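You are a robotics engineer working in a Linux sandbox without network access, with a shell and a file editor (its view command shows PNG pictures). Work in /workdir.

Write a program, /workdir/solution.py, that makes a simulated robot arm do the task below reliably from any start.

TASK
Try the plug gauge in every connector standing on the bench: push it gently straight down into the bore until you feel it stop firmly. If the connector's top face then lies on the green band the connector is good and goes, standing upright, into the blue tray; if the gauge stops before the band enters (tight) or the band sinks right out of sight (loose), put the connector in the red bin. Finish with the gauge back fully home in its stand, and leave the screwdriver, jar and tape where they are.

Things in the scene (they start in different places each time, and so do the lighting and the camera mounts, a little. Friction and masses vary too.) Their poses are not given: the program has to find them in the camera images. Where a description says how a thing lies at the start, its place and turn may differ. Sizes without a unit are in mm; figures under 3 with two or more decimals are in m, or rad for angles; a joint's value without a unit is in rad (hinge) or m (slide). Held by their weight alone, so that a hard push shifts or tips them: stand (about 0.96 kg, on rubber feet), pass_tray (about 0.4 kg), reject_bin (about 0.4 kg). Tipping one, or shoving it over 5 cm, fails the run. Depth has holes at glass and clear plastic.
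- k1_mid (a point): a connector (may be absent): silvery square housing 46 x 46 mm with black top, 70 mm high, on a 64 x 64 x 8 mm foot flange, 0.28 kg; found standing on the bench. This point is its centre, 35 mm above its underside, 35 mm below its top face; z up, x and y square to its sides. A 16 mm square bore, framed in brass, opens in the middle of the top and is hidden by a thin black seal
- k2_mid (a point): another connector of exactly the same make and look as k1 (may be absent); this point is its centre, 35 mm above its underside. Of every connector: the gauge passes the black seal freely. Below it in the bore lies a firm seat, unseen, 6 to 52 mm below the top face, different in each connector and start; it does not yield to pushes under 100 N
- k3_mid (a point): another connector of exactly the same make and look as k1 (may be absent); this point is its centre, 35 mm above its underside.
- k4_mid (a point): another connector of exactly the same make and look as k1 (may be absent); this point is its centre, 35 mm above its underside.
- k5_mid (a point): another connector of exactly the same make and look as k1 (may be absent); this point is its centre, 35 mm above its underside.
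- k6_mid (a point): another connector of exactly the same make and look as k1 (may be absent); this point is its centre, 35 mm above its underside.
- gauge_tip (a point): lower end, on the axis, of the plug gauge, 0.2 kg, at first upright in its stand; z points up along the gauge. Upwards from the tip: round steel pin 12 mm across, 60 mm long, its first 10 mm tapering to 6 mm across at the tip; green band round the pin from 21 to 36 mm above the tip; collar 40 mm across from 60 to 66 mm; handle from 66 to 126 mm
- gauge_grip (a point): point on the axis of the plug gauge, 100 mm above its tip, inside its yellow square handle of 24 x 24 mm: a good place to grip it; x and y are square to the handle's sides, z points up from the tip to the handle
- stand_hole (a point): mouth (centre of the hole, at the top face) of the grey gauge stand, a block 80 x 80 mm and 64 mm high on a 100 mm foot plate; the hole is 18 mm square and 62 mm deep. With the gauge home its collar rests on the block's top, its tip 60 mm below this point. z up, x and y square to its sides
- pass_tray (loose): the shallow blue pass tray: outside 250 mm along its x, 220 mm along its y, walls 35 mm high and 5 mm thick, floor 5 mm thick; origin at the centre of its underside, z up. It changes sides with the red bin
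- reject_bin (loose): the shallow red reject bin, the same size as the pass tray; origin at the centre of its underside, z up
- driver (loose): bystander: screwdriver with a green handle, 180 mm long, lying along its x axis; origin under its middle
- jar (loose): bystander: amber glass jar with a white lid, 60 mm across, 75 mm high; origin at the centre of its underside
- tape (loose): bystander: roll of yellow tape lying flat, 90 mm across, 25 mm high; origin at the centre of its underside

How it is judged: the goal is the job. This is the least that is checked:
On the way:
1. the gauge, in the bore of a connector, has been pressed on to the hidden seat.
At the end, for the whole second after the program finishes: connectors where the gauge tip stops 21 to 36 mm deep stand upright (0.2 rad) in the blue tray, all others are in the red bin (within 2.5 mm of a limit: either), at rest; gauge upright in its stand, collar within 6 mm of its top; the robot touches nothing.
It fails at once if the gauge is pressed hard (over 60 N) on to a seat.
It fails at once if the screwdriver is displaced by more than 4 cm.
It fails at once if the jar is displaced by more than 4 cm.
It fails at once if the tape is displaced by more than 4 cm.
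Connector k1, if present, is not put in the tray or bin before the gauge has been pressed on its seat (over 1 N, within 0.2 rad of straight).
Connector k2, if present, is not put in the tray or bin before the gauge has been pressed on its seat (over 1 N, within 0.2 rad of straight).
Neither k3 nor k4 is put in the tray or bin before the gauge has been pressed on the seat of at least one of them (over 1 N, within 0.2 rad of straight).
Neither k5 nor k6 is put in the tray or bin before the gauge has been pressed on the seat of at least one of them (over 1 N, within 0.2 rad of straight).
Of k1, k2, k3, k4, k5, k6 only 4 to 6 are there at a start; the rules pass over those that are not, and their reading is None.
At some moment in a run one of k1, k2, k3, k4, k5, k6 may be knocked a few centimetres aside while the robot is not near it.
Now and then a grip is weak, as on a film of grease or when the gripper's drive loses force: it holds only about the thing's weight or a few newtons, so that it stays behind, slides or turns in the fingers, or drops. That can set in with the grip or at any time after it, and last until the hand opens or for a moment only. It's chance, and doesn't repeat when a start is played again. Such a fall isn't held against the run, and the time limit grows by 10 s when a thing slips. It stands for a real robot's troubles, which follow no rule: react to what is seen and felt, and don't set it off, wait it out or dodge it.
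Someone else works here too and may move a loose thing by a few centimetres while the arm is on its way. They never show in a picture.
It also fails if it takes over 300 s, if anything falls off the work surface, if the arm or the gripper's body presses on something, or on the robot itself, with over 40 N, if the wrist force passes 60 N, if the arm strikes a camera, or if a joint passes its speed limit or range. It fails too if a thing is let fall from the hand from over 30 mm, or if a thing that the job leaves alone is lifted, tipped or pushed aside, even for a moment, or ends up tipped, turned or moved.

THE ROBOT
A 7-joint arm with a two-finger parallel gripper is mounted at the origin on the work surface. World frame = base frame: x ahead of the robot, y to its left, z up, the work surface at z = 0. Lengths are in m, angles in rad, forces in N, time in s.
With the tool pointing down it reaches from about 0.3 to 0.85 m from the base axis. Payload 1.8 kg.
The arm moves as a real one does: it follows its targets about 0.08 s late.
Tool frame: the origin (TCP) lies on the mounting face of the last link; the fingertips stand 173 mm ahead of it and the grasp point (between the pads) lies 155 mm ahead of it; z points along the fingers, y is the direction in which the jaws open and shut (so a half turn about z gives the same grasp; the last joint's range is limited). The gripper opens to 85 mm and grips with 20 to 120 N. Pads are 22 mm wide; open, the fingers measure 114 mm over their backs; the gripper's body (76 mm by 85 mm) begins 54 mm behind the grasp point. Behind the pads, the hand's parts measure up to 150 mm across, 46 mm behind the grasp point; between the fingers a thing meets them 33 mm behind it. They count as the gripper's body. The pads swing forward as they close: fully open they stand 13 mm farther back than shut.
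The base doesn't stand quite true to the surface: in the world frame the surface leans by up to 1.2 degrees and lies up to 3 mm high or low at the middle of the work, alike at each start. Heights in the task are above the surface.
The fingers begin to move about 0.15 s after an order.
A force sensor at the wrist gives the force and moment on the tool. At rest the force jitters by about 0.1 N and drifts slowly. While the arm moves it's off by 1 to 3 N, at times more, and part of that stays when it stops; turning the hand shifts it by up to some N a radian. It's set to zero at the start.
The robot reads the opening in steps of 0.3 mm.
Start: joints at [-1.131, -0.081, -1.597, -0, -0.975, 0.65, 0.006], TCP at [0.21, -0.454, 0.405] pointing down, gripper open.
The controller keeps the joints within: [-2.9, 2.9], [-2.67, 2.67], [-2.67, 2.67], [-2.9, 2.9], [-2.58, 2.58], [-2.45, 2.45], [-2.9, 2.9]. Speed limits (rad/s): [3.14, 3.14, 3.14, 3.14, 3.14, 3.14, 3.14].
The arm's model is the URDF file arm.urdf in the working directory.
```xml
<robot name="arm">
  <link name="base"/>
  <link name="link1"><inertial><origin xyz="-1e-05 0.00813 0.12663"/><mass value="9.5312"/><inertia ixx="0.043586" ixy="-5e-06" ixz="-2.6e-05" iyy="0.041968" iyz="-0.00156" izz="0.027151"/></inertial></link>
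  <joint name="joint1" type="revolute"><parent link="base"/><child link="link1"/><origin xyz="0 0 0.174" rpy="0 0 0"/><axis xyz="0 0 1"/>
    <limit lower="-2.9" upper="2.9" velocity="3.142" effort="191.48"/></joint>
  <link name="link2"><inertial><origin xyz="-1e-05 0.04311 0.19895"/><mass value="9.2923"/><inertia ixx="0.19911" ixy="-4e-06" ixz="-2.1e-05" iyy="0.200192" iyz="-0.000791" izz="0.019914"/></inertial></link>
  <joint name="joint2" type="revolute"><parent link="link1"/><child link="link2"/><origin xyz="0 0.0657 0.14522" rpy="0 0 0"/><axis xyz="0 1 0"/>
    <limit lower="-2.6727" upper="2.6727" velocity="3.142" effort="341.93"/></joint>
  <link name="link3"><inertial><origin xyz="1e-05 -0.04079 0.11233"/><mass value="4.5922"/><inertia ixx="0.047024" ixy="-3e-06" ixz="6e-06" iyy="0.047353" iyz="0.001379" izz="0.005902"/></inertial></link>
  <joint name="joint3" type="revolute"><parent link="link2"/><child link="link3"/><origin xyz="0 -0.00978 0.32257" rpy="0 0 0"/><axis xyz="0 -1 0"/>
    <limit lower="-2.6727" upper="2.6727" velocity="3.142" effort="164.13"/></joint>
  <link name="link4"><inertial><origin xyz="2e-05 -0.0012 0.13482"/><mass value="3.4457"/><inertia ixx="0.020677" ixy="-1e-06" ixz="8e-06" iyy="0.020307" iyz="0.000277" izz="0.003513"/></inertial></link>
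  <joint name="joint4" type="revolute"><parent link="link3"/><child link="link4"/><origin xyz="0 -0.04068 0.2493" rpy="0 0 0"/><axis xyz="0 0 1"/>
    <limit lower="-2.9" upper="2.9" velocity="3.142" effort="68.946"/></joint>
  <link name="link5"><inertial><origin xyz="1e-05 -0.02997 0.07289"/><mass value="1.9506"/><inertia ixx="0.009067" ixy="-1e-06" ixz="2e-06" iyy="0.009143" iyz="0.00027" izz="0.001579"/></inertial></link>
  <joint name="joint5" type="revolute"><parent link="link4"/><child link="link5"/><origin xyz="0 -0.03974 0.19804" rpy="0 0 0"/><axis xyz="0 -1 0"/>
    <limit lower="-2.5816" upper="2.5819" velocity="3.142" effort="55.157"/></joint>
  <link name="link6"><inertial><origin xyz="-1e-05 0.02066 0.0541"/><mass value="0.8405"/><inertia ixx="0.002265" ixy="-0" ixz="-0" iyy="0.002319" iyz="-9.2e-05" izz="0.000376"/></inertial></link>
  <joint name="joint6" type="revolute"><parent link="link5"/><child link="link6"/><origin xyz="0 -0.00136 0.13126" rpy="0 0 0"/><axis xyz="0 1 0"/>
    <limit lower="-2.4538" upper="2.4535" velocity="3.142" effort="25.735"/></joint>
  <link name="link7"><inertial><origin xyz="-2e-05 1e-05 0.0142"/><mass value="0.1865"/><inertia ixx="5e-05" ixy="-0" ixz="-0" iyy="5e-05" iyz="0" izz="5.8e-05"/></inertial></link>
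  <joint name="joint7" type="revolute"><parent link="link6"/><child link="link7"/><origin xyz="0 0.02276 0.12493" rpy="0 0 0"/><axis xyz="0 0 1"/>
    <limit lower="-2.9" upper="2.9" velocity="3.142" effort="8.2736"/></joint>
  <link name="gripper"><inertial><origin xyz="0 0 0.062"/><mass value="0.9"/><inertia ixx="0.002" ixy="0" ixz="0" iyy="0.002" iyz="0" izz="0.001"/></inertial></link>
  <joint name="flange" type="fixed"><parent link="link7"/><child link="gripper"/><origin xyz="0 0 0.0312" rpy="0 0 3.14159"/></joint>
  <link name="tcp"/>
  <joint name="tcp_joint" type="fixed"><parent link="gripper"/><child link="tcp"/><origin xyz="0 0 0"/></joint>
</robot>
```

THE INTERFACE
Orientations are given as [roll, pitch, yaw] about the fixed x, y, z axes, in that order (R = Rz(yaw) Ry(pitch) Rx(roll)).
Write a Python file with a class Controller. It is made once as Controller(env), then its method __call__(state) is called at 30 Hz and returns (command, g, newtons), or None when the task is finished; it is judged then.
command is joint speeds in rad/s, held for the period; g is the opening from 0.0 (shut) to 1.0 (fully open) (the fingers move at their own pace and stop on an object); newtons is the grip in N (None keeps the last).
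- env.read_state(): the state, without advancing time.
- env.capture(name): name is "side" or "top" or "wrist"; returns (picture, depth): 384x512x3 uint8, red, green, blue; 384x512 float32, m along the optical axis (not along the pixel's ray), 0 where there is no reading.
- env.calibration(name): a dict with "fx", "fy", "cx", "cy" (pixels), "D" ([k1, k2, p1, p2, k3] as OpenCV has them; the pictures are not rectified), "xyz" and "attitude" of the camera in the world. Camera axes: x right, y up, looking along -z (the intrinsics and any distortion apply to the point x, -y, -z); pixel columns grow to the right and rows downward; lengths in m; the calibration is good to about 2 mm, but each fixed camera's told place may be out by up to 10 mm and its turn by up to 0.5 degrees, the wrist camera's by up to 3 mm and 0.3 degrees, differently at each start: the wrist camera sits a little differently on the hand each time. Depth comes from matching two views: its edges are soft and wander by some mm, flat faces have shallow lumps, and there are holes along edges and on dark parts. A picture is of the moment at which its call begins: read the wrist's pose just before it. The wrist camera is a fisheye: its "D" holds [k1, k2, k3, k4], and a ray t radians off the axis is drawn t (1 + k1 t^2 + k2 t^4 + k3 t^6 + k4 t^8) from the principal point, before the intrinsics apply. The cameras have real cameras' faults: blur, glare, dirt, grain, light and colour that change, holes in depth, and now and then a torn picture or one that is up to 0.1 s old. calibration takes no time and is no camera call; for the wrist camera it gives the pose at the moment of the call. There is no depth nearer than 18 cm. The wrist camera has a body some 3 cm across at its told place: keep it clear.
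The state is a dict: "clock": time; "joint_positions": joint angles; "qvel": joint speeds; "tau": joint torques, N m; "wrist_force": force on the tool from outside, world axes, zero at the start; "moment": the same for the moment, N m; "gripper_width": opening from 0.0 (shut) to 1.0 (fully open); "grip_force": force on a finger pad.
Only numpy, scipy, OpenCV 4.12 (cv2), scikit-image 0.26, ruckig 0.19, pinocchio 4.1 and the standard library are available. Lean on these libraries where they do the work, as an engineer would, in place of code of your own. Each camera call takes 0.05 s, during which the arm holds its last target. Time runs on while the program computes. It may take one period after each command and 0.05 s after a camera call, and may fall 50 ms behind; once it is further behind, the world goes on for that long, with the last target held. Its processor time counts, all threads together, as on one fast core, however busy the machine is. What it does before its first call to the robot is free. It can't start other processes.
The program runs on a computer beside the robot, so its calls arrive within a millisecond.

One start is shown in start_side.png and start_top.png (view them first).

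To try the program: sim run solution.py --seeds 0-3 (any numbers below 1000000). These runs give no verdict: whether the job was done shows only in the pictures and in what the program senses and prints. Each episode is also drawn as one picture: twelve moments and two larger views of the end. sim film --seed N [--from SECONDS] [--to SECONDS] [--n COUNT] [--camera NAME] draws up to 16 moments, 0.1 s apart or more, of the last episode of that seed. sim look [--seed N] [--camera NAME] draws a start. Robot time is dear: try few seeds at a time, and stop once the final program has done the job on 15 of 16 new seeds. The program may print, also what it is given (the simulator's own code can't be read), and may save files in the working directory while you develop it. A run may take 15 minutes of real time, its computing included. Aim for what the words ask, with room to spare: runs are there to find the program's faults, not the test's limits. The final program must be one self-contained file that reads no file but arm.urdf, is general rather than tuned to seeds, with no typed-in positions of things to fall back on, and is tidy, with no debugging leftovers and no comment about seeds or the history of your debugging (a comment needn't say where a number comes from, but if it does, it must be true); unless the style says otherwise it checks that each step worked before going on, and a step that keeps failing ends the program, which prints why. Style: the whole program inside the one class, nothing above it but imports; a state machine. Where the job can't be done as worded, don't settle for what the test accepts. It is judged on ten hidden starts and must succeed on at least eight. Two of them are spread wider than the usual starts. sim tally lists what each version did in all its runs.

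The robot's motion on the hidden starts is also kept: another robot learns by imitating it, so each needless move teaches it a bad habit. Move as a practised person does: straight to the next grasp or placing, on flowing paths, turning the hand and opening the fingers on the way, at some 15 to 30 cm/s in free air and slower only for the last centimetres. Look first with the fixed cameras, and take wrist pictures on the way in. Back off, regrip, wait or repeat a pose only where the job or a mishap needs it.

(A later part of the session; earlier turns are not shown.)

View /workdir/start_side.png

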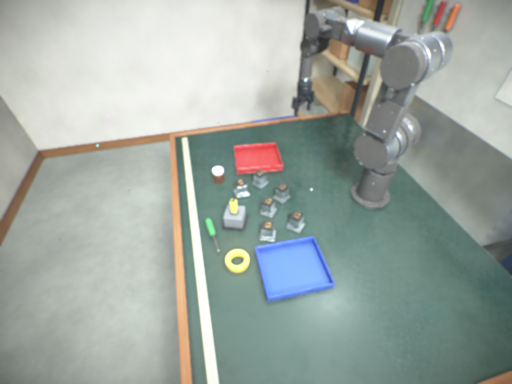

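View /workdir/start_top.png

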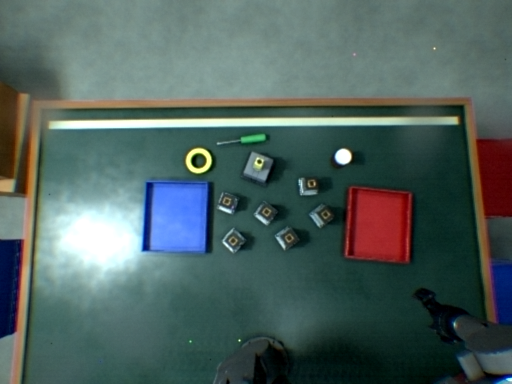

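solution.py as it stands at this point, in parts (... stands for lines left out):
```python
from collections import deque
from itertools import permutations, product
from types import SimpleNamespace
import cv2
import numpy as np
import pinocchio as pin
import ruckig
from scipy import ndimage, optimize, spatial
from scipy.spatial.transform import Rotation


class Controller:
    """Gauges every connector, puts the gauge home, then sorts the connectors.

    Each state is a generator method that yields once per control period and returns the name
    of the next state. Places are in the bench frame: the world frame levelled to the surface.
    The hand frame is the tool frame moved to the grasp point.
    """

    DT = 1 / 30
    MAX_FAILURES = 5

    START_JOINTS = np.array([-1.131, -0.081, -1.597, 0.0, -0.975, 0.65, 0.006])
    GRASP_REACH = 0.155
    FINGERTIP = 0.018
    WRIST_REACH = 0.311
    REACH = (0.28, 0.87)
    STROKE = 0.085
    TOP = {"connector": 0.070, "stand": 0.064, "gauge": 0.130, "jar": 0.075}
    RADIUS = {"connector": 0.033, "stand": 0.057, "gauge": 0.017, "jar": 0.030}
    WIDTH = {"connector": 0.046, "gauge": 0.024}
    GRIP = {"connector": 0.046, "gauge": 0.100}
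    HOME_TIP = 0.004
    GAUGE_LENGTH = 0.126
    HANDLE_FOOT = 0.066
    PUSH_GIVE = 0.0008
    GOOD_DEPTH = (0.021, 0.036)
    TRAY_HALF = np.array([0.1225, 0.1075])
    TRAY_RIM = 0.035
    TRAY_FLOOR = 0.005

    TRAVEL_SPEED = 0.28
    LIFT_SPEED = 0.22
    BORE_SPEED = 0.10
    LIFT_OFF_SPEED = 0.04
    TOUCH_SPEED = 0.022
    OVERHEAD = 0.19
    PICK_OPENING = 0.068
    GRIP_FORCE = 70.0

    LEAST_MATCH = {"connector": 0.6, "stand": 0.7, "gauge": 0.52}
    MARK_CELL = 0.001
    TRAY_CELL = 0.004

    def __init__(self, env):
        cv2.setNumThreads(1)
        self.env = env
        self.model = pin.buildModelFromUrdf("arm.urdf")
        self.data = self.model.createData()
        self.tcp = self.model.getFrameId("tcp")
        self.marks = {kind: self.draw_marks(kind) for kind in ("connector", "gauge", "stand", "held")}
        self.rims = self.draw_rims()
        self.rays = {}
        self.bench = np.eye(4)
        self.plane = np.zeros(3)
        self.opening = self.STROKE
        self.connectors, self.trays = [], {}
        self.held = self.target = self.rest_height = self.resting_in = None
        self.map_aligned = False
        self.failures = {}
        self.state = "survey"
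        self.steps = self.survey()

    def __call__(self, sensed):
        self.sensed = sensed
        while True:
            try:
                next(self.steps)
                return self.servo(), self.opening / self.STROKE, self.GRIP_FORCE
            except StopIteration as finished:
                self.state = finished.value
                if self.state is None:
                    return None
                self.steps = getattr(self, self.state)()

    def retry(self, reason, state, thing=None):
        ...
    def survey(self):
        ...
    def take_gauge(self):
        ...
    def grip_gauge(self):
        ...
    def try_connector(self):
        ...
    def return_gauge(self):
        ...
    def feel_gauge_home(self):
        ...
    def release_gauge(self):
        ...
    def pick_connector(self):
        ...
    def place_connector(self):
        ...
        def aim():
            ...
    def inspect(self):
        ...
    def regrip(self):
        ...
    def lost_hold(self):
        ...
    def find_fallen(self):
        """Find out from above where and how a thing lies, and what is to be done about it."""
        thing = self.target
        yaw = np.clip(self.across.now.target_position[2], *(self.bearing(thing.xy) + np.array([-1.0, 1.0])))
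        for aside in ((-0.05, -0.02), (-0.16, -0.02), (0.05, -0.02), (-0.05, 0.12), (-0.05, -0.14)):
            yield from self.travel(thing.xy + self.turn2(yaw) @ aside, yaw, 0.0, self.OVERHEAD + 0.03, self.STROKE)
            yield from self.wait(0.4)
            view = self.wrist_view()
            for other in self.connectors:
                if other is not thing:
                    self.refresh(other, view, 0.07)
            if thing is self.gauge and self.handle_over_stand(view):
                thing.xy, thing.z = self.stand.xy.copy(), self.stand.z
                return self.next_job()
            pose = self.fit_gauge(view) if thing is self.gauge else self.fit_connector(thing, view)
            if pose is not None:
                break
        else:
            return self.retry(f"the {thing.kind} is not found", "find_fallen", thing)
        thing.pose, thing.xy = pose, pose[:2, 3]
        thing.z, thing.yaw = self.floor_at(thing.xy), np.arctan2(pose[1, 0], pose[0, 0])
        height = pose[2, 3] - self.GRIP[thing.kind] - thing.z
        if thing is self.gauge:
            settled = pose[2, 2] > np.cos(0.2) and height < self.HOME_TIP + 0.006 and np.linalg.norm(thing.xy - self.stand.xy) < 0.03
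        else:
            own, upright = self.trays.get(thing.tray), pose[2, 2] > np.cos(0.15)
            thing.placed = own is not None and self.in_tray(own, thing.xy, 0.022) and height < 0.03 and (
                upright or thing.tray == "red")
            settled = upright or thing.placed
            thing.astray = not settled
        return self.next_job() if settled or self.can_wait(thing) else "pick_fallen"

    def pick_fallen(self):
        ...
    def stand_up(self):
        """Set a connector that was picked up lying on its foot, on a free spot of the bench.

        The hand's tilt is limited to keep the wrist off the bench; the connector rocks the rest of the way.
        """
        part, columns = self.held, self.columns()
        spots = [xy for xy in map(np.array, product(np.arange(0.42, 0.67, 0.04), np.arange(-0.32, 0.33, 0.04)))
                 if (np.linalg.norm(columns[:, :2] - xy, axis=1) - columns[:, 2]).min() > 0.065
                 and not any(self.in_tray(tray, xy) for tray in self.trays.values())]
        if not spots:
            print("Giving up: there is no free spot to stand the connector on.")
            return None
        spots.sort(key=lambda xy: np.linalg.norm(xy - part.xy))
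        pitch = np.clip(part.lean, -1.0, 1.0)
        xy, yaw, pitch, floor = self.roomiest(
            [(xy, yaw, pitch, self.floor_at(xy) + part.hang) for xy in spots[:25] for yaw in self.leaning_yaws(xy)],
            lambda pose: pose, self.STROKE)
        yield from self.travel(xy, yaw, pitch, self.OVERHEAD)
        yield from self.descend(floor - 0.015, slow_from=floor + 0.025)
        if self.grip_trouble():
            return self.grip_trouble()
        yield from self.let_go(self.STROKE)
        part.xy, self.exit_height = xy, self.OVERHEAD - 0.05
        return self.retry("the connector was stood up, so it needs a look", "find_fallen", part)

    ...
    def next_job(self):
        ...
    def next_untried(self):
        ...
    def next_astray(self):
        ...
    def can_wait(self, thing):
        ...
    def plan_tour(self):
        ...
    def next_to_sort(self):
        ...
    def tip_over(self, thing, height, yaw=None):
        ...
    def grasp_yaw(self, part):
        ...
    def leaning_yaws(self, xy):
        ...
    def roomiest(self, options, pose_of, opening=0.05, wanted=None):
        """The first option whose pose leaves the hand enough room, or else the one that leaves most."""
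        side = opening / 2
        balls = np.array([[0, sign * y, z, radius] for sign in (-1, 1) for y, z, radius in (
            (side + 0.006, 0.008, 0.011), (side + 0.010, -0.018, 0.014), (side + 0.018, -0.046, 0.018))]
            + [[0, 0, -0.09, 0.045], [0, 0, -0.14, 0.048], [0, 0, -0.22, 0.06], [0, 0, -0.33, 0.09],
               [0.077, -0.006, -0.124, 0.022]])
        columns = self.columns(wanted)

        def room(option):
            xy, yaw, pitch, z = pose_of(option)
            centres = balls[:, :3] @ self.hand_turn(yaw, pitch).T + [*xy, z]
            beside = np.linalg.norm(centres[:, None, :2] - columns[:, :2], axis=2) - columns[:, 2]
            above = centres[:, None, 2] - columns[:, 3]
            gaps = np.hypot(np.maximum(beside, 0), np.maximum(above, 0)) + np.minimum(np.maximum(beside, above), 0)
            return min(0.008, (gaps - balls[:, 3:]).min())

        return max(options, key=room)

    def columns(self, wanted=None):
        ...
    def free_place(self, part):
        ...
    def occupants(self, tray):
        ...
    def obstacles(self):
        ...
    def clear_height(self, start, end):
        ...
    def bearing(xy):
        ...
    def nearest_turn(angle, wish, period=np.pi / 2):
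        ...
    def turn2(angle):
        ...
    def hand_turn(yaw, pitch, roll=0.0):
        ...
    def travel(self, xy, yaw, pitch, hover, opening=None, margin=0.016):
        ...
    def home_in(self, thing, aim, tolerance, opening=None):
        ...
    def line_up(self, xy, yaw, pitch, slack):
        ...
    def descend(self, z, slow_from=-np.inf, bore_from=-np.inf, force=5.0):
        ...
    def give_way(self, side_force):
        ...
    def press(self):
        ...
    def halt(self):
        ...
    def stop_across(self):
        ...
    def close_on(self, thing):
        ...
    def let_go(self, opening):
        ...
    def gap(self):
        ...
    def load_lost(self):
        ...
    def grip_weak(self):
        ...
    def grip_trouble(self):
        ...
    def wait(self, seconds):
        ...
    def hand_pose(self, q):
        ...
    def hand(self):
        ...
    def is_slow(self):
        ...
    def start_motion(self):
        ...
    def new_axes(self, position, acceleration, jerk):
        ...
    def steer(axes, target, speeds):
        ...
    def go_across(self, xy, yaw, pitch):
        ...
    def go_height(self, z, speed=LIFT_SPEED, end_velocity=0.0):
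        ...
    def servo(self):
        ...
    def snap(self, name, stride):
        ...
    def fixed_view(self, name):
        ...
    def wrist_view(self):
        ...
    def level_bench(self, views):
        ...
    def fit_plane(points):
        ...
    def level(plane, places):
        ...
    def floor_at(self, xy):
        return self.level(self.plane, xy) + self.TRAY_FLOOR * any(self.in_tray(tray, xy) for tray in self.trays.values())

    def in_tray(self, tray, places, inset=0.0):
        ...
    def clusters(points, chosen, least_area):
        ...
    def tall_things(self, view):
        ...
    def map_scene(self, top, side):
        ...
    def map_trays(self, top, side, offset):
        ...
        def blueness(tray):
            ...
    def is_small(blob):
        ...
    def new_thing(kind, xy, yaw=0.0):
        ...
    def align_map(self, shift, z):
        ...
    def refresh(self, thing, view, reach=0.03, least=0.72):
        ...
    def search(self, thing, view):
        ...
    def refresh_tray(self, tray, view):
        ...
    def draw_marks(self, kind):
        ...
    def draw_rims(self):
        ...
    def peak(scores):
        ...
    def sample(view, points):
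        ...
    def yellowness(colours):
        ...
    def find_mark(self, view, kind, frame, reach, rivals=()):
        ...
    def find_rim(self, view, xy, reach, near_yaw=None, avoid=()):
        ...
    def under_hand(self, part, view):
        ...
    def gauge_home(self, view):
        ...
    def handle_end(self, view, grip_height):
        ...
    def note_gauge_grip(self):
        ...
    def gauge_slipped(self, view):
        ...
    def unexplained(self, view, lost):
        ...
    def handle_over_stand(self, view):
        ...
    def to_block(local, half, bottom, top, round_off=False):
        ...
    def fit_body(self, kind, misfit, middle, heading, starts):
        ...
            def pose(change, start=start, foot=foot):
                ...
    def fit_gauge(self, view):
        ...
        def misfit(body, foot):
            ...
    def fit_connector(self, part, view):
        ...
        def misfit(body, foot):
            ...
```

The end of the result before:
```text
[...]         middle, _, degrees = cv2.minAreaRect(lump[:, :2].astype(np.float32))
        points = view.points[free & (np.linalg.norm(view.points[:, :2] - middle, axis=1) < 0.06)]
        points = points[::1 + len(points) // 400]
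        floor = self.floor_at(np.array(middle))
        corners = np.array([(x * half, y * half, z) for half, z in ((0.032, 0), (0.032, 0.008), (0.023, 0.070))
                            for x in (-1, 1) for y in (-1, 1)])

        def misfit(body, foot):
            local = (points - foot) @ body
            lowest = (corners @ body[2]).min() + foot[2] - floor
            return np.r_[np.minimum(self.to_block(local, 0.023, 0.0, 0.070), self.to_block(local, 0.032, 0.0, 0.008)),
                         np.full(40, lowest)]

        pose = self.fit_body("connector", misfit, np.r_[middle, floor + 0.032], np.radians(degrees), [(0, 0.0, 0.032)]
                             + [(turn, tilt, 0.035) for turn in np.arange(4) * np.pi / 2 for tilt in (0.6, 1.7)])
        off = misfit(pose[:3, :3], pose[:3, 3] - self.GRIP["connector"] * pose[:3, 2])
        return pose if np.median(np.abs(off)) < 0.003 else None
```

```bash
cd /workdir && cat > dev/e20.py <<'EOF'
s = open('solution.py').read()
def rep(a, b):
    global s
    assert s.count(a) == 1, (s.count(a), a)
    s = s.replace(a, b)

i, j = s.index('    """Gauges every connector'), s.index('    def __init__')
s = s[:i] + '''    """Gauges every connector, puts the gauge home, then sorts the connectors.

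    Each state is a generator method that yields once per control period and returns the name
    of the next state. Places are in the bench frame: the world frame levelled to the surface.
    The hand frame is the tool frame moved to the grasp point. Units are m, rad, s and N.

    A held thing has its foot at `tip` in the hand frame, `hang` below the grasp point when it is
    upright, which it is with the hand pitched by `lean`. `rest_height` is the hand's height at which
    the held thing rests on something, and `exit_height` the one to pass before moving sideways.
    """

    DT = 1 / 30
    MAX_FAILURES = 5
    STATE_TIME_LIMIT = 45.0

    # The robot
    START_JOINTS = np.array([-1.131, -0.081, -1.597, 0.0, -0.975, 0.65, 0.006])
    GRASP_REACH = 0.155  # mounting face to grasp point
    FINGERTIP = 0.018  # grasp point to fingertips
    WRIST_REACH = 0.311  # sixth joint to grasp point
    REACH = (0.28, 0.87)
    STROKE = 0.085

    # The things; GRIP is the height above its foot at which a thing is gripped
    TOP = {"connector": 0.070, "stand": 0.064, "gauge": 0.130, "jar": 0.075}
    RADIUS = {"connector": 0.033, "stand": 0.057, "gauge": 0.017, "jar": 0.030}
    WIDTH = {"connector": 0.046, "gauge": 0.024}
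    GRIP = {"connector": 0.046, "gauge": 0.100}
    HOME_TIP = 0.004  # height of the tip above the surface with the gauge home
    GAUGE_LENGTH = 0.126
    HANDLE_FOOT = 0.066
    PUSH_GIVE = 0.0008  # by so much a depth reads too large under the push
    GOOD_DEPTH = (0.021, 0.036)
    TRAY_HALF = np.array([0.1225, 0.1075])  # to the middle of the walls
    TRAY_RIM = 0.035
    TRAY_FLOOR = 0.005

    # Motion
    TRAVEL_SPEED = 0.28
    LIFT_SPEED = 0.22
    BORE_SPEED = 0.10
    LIFT_OFF_SPEED = 0.04
    TOUCH_SPEED = 0.022
    OVERHEAD = 0.19  # height of the grasp point while dealing with fallen things
    PICK_OPENING = 0.068
    GRIP_FORCE = 70.0

    # Template matching
    LEAST_MATCH = {"connector": 0.6, "stand": 0.7, "gauge": 0.52}
    MARK_CELL = 0.001
    TRAY_CELL = 0.004

''' + s[j:]

rep('''        self.state = "survey"
        self.steps = self.survey()

    def __call__(self, sensed):
        self.sensed = sensed
''', '''        self.state, self.steps, self.state_began = "survey", self.survey(), 0.0

    def __call__(self, sensed):
        self.sensed = sensed
        if sensed["clock"] - self.state_began > self.STATE_TIME_LIMIT:
            print(f"Giving up in {self.state}: it has not finished in {self.STATE_TIME_LIMIT:.0f} s.")
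            return None
''')
rep('''                self.steps = getattr(self, self.state)()
''', '''                self.steps, self.state_began = getattr(self, self.state)(), sensed["clock"]
''')
rep('''            settled = pose[2, 2] > np.cos(0.2) and height < self.HOME_TIP + 0.006 and np.linalg.norm(thing.xy - self.stand.xy) < 0.03
''', '''            settled = (pose[2, 2] > np.cos(0.2) and height < self.HOME_TIP + 0.006
                       and np.linalg.norm(thing.xy - self.stand.xy) < 0.03)
''')
rep('''        return self.level(self.plane, xy) + self.TRAY_FLOOR * any(self.in_tray(tray, xy) for tray in self.trays.values())
''', '''        in_a_tray = any(self.in_tray(tray, xy) for tray in self.trays.values())
        return self.level(self.plane, xy) + self.TRAY_FLOOR * in_a_tray
''')
rep('''"""Set a connector that was picked up lying on its foot, on a free spot of the bench.''',
    '''"""Put a connector that had fallen over back on its foot, on a free spot of the bench.''')
rep('''        side = opening / 2
        balls =''', '''        side = opening / 2
        # Fingers, gripper body, wrist and camera as balls in the hand frame: rows of x, y, z and radius.
        balls =''')
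open('solution.py', 'w').write(s)
EOF
python dev/e20.py && awk 'length>120{print FILENAME": "FNR}' solution.py; sim run solution.py --seeds 100-103
```

```text
seed 100: ran (63.69 s, 0.16 s of it while the program computed)
  peaks (forces smoothed over 0.04 s; joint_speed as a share of its limit): {'wrist_N': 12.37, 'joint_speed': 0.49}; upsets: ['k6 knocked at 8.7 s']
  printed:
    Connector at [0.54  0.145]: seat 9.9 mm deep, red.
    Connector at [0.426 0.162]: seat 36.3 mm deep, red.
    Connector at [0.423 0.024]: seat 18.8 mm deep, red.
    Connector at [ 0.434 -0.116]: seat 6.9 mm deep, red.
    Connector at [ 0.577 -0.102]: seat 9.5 mm deep, red.
    Done: every connector is gauged and sorted, and the gauge is home.
seed 101: ran (68.05 s, 0.15 s of it while the program computed)
  peaks (forces smoothed over 0.04 s; joint_speed as a share of its limit): {'wrist_N': 12.27, 'joint_speed': 0.35}; upsets: ['k3 knocked at 40.2 s']
  printed:
    Connector at [ 0.39  -0.173]: seat 32.0 mm deep, blue.
    Connector at [ 0.436 -0.079]: seat 42.1 mm deep, red.
    Connector at [0.419 0.059]: seat 29.8 mm deep, blue.
    Connector at [0.502 0.192]: seat 27.4 mm deep, blue.
    Connector at [0.528 0.016]: seat 22.9 mm deep, blue.
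    Done: every connector is gauged and sorted, and the gauge is home.
seed 102: ran (69.43 s, 0.16 s of it while the program computed)
  peaks (forces smoothed over 0.04 s; joint_speed as a share of its limit): {'wrist_N': 10.4, 'joint_speed': 0.35}; upsets: ['k1 was moved 26 mm at 2.9 s', 'k4 knocked at 11.6 s']
  printed:
    5.5 s, regrip: the grip on the gauge went weak
    Connector at [ 0.454 -0.224]: seat 19.5 mm deep, red.
    Connector at [ 0.477 -0.093]: seat 19.3 mm deep, red.
    Connector at [0.472 0.071]: seat 51.0 mm deep, red.
    Connector at [0.386 0.176]: seat 9.4 mm deep, red.
    Connector at [0.572 0.164]: seat 30.6 mm deep, blue.
    Done: every connector is gauged and sorted, and the gauge is home.
seed 103: ran (57.74 s, 0.16 s of it while the program computed)
  peaks (forces smoothed over 0.04 s; joint_speed as a share of its limit): {'wrist_N': 10.73, 'joint_speed': 0.58}; upsets: ['k2 was moved 18 mm at 3.6 s', 'k5 knocked at 25.0 s']
  printed:
    Connector at [ 0.442 -0.223]: seat 35.0 mm deep, blue.
    Connector at [ 0.42  -0.075]: seat 27.3 mm deep, blue.
    Connector at [0.55  0.015]: seat 21.2 mm deep, blue.
    Connector at [ 0.579 -0.078]: seat 17.2 mm deep, red.
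    Done: every connector is gauged and sorted, and the gauge is home.
seed 100 drawn, picture: /workdir/pics/film_57_100.png
seed 101 drawn, picture: /workdir/pics/film_57_101.png
seed 102 drawn, picture: /workdir/pics/film_57_102.png
seed 103 drawn, picture: /workdir/pics/film_57_103.png
4 run
```

View /workdir/pics/film_57_100.png

View /workdir/pics/film_57_101.png

View /workdir/pics/film_57_102.png

View /workdir/pics/film_57_103.png

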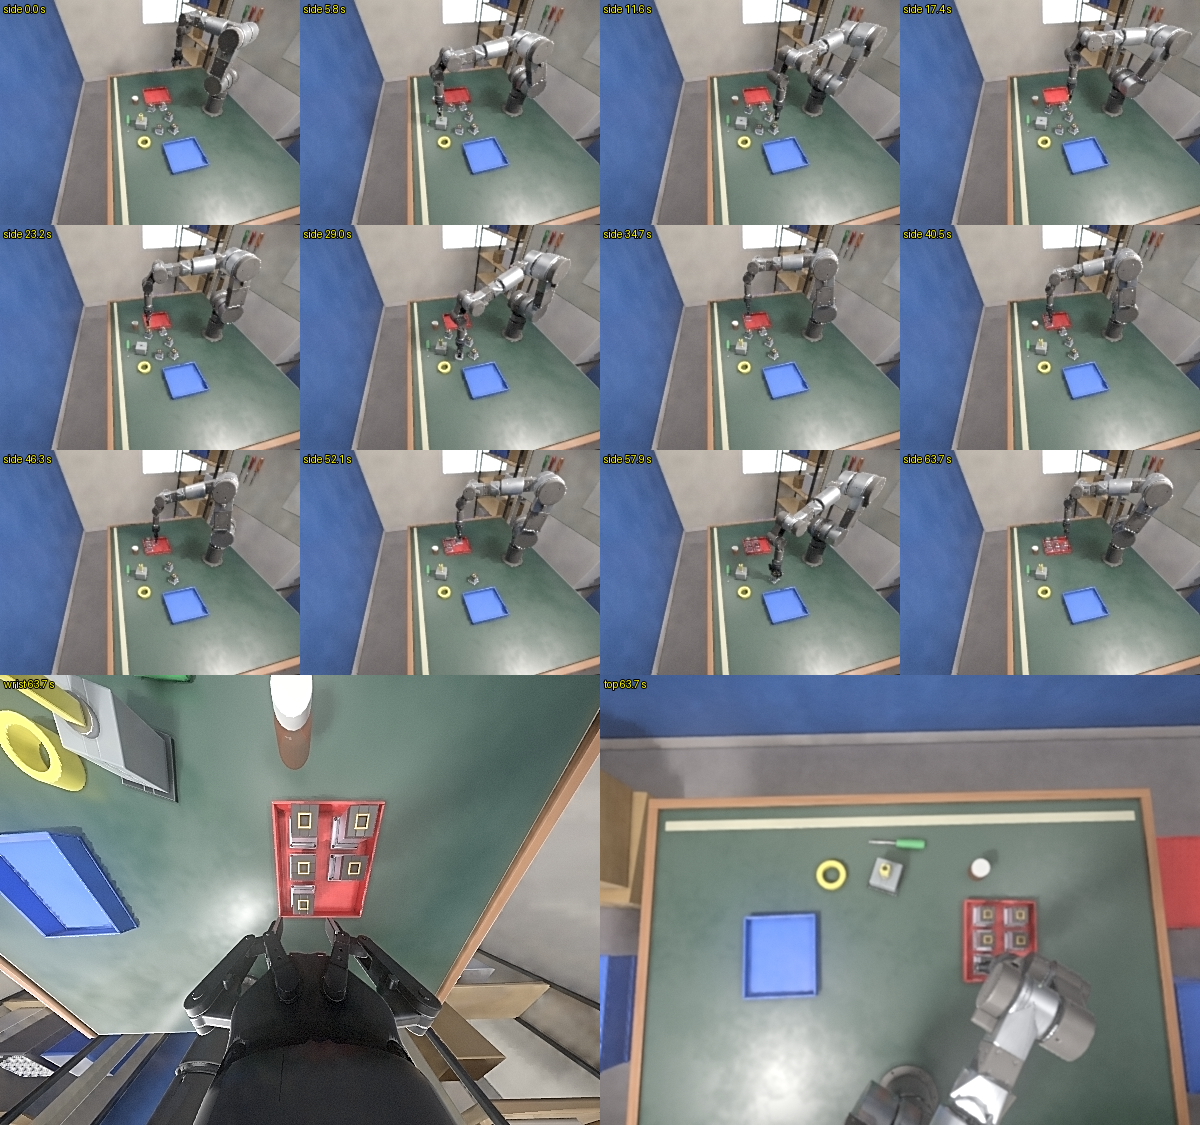

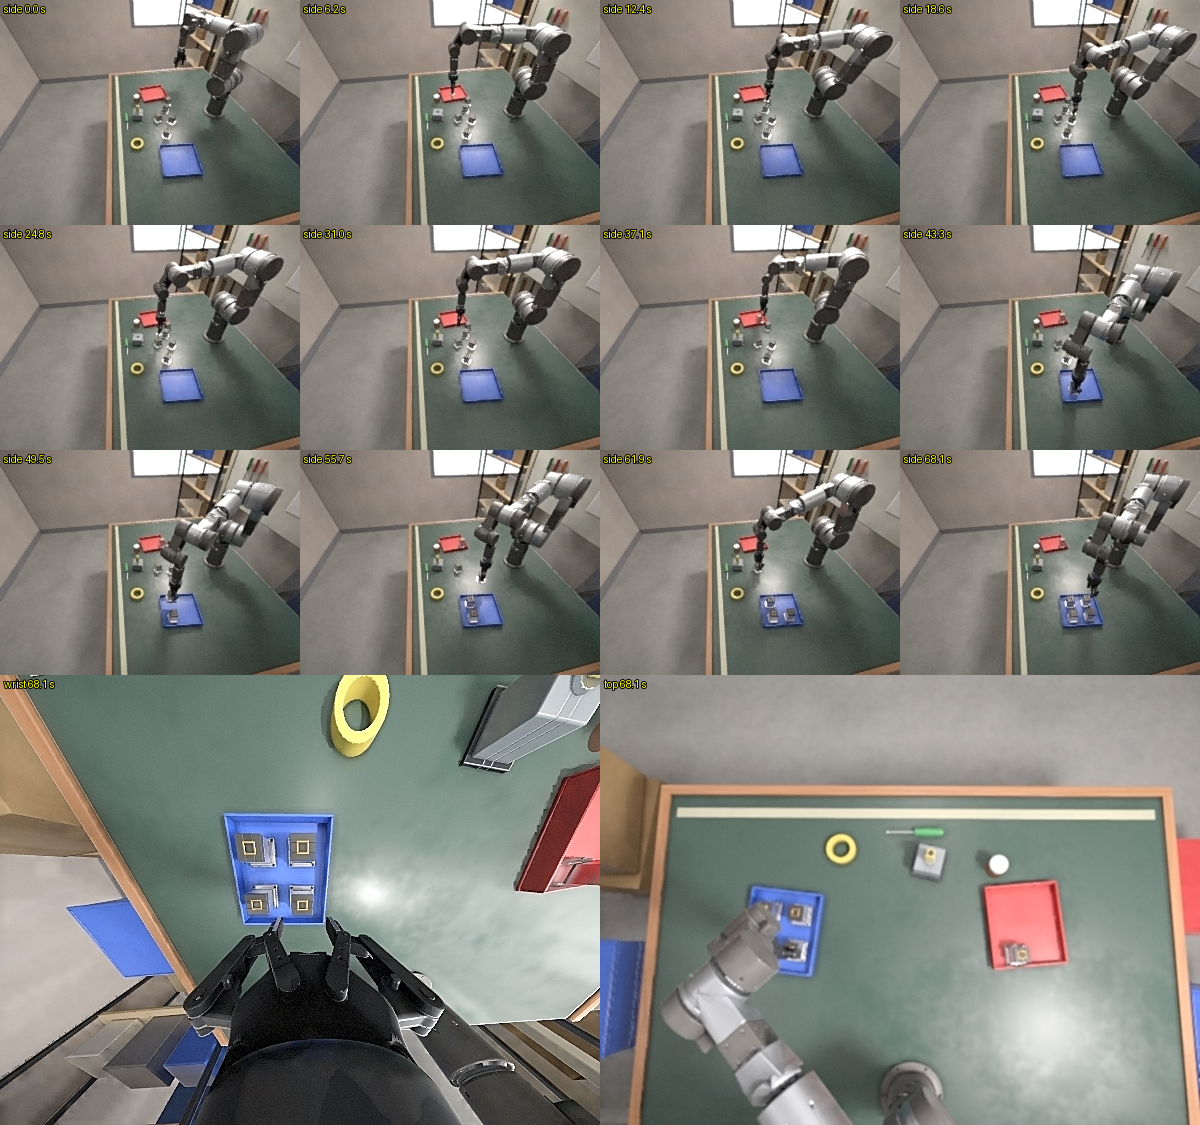

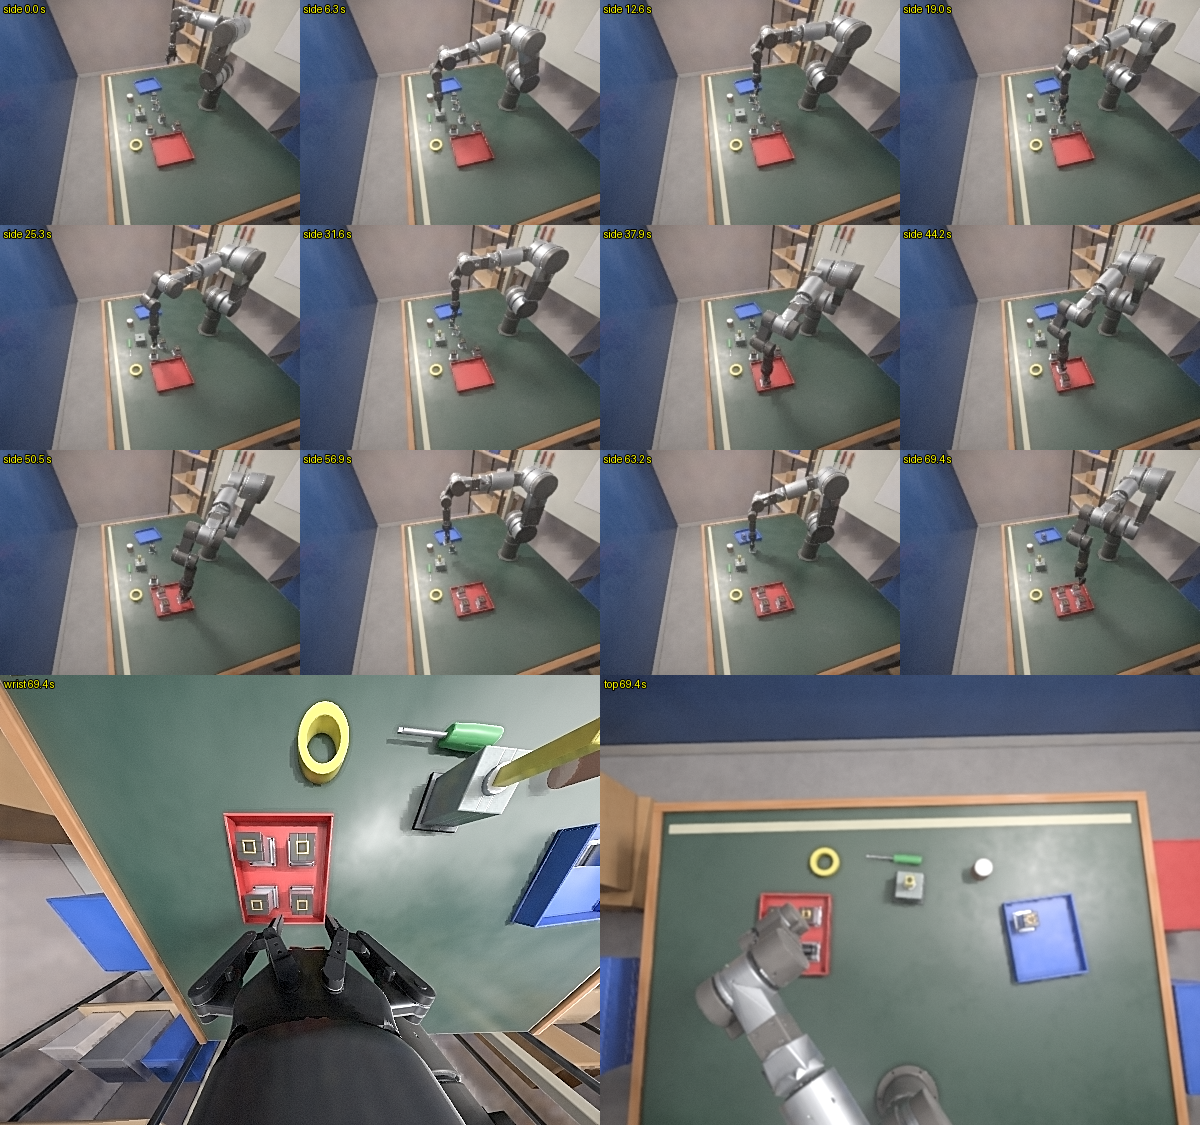

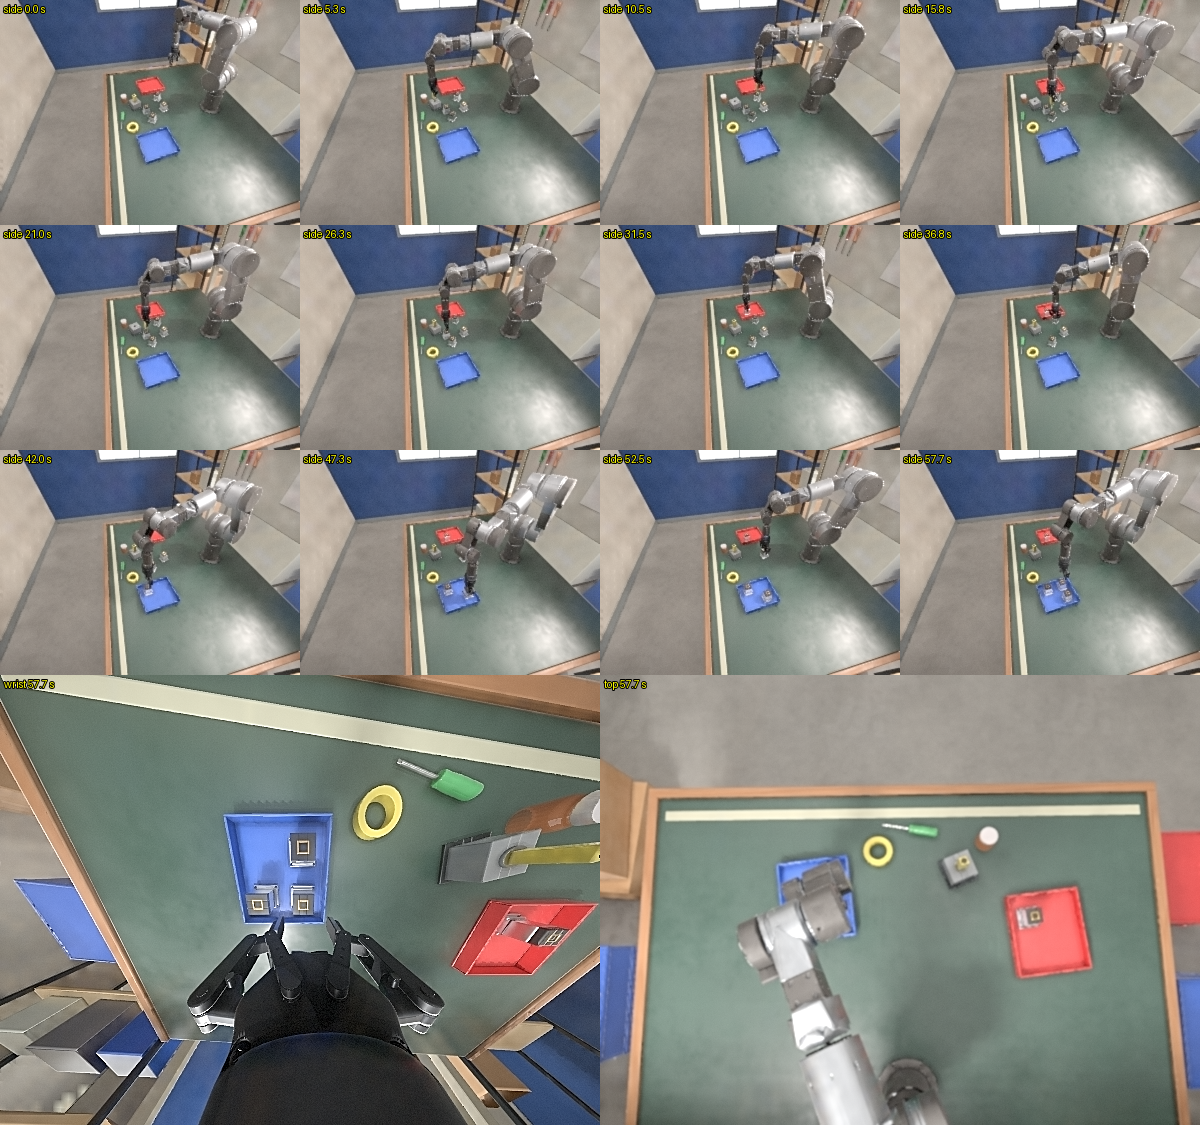

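```bash
cd /workdir && sim run solution.py --seeds 104-109
```

```text
seed 104: ran (85.97 s, 0.15 s of it while the program computed)
  peaks (forces smoothed over 0.04 s; joint_speed as a share of its limit): {'wrist_N': 12.68, 'joint_speed': 0.5}; upsets: ['k1 knocked at 31.0 s']
  printed:
    Connector at [0.649 0.067]: seat 41.1 mm deep, red.
    Connector at [0.54  0.109]: seat 30.7 mm deep, blue.
    Connector at [0.402 0.159]: seat 19.6 mm deep, red.
    Connector at [0.456 0.048]: seat 27.0 mm deep, blue.
    Connector at [ 0.415 -0.166]: seat 23.3 mm deep, blue.
    Connector at [ 0.543 -0.183]: seat 38.0 mm deep, red.
    40.6 s, regrip: the grip went weak
    57.8 s, regrip: the grip went weak
    Done: every connector is gauged and sorted, and the gauge is home.
seed 105: ran (72.71 s, 0.17 s of it while the program computed)
  peaks (forces smoothed over 0.04 s; joint_speed as a share of its limit): {'wrist_N': 11.4, 'joint_speed': 0.42}; upsets: ['k1 was moved 29 mm at 1.6 s', 'k3 knocked at 31.1 s']
  printed:
    Connector at [ 0.545 -0.205]: seat 29.1 mm deep, blue.
    Connector at [0.485 0.087]: seat 16.1 mm deep, red.
    Connector at [0.409 0.157]: seat 35.0 mm deep, blue.
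    Connector at [0.579 0.189]: seat 35.4 mm deep, blue.
    Connector at [0.607 0.035]: seat 21.4 mm deep, blue.
    Done: every connector is gauged and sorted, and the gauge is home.
seed 106: ran (73.05 s, 0.13 s of it while the program computed)
  peaks (forces smoothed over 0.04 s; joint_speed as a share of its limit): {'wrist_N': 11.85, 'joint_speed': 0.45}; upsets: ['k2 knocked at 48.1 s']
  printed:
    Connector at [0.509 0.228]: seat 46.9 mm deep, red.
    Connector at [0.449 0.121]: seat 21.1 mm deep, blue.
    Connector at [ 0.452 -0.054]: seat 15.3 mm deep, red.
    Connector at [ 0.544 -0.107]: seat 51.1 mm deep, red.
    Connector at [ 0.635 -0.186]: seat 46.6 mm deep, red.
    Done: every connector is gauged and sorted, and the gauge is home.
seed 107: ran (55.62 s, 0.17 s of it while the program computed)
  peaks (forces smoothed over 0.04 s; joint_speed as a share of its limit): {'wrist_N': 13.25, 'joint_speed': 0.45}
  printed:
    Connector at [ 0.51  -0.197]: seat 8.4 mm deep, red.
    Connector at [ 0.46 -0.1 ]: seat 21.4 mm deep, blue.
    Connector at [0.527 0.085]: seat 33.3 mm deep, blue.
    Connector at [0.444 0.197]: seat 12.6 mm deep, red.
    Done: every connector is gauged and sorted, and the gauge is home.
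seed 108: ran (58.98 s, 0.13 s of it while the program computed)
  peaks (forces smoothed over 0.04 s; joint_speed as a share of its limit): {'wrist_N': 10.92, 'joint_speed': 0.37}; upsets: ['k1 was moved 27 mm at 3.2 s', 'k2 knocked at 57.6 s']
  printed:
    Connector at [0.57  0.213]: seat 43.4 mm deep, red.
    Connector at [0.468 0.152]: seat 12.5 mm deep, red.
    Connector at [ 0.424 -0.117]: seat 22.7 mm deep, blue.
    Connector at [ 0.647 -0.084]: seat 21.8 mm deep, blue.
    Done: every connector is gauged and sorted, and the gauge is home.
seed 109: ran (54.82 s, 0.25 s of it while the program computed)
  peaks (forces smoothed over 0.04 s; joint_speed as a share of its limit): {'wrist_N': 13.29, 'joint_speed': 0.43}
  printed:
    Connector at [ 0.533 -0.172]: seat 14.2 mm deep, red.
    Connector at [ 0.568 -0.059]: seat 29.0 mm deep, blue.
    Connector at [0.492 0.125]: seat 24.1 mm deep, blue.
    Connector at [0.603 0.041]: seat 17.8 mm deep, red.
    29.7 s, place_connector: the connector is not seen standing in the tray
    Done: every connector is gauged and sorted, and the gauge is home.
seed 104 drawn, picture: /workdir/pics/film_63_104.png
seed 105 drawn, picture: /workdir/pics/film_63_105.png
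seed 106 drawn, picture: /workdir/pics/film_63_106.png
seed 107 drawn, picture: /workdir/pics/film_63_107.png
seed 108 drawn, picture: /workdir/pics/film_63_108.png
seed 109 drawn, picture: /workdir/pics/film_63_109.png
6 run
```

```bash
cd /workdir && python -c "
import cv2,numpy as np
for n,ss in (('a',(104,105,106)),('b',(107,108,109))):
    cv2.imwrite(f'pics/end_{n}.png',np.vstack([cv2.imread(f'pics/film_63_{s}.png')[675:] for s in ss]))
"; sim film --seed 109 --from 26 --to 34 --n 16 --camera wrist
```

View /workdir/pics/end_a.png

View /workdir/pics/end_b.png

```text
picture: /workdir/pics/part_5_109.png
```

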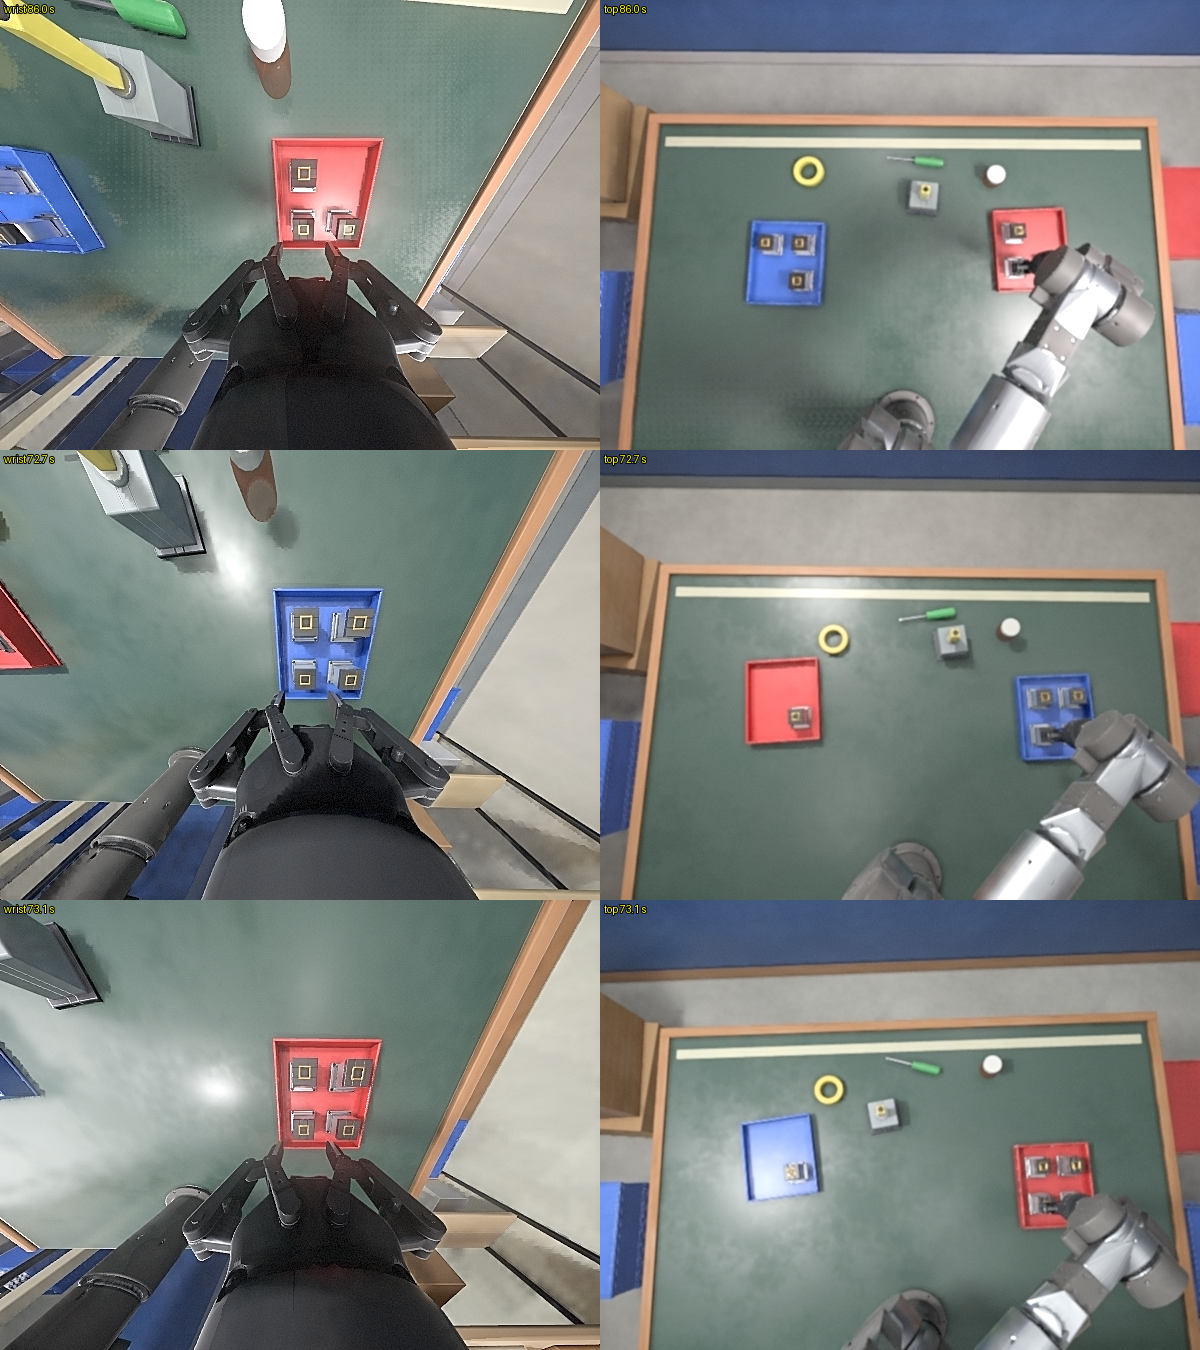

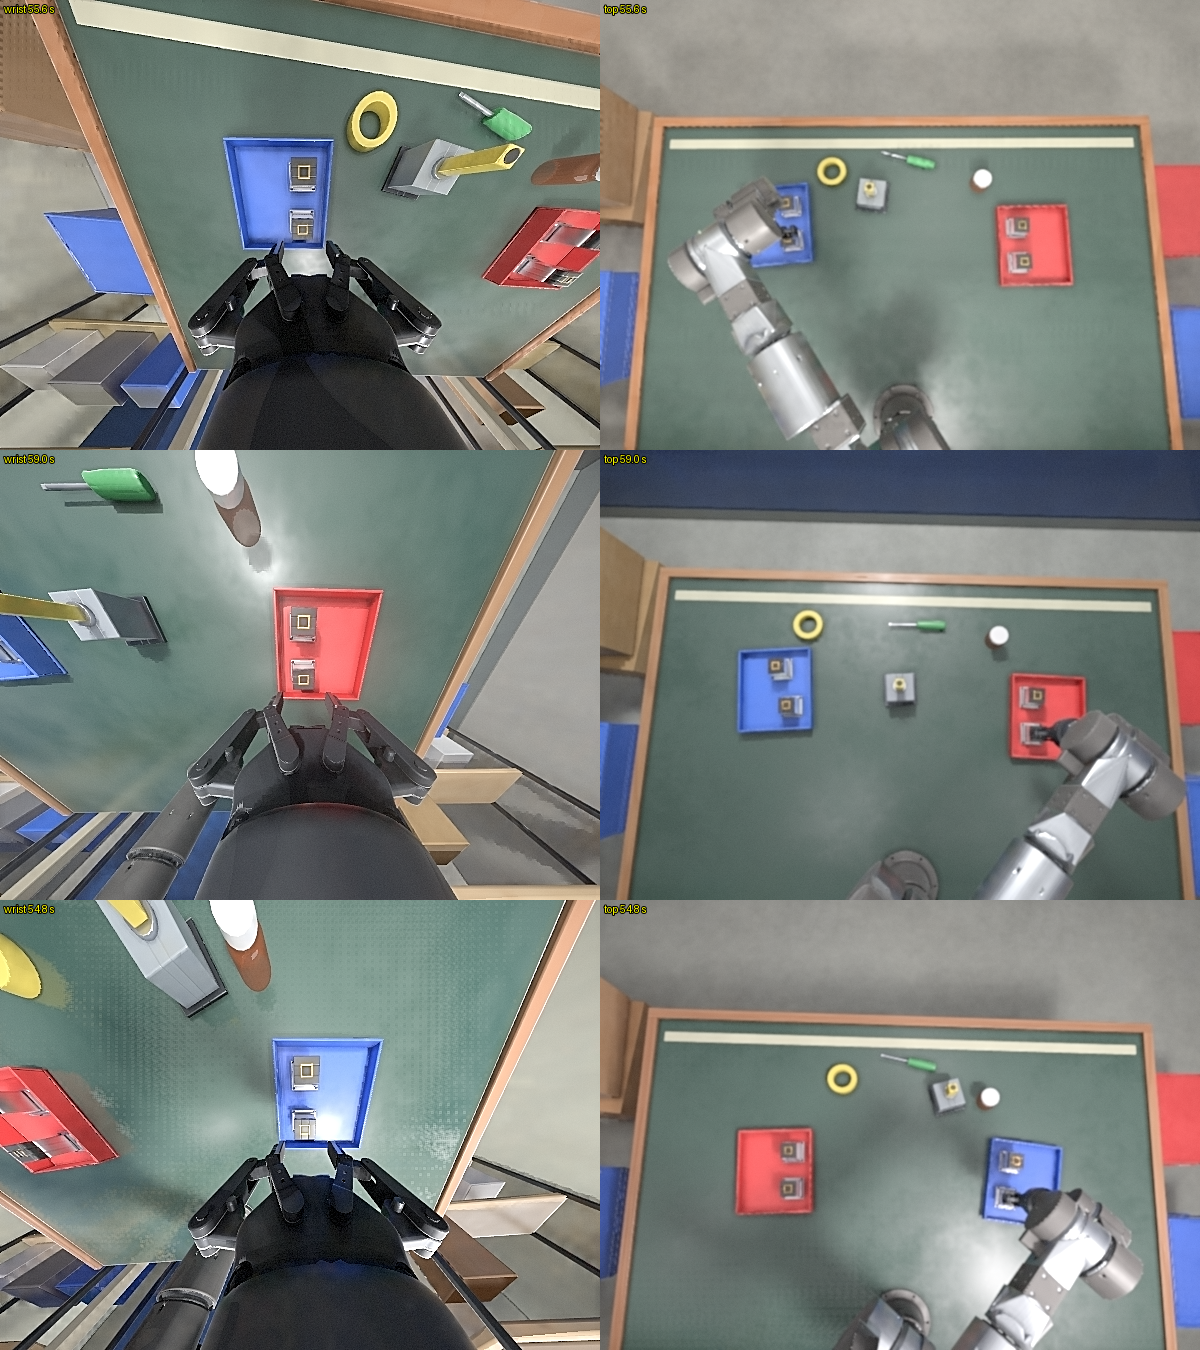

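View /workdir/pics/part_5_109.png

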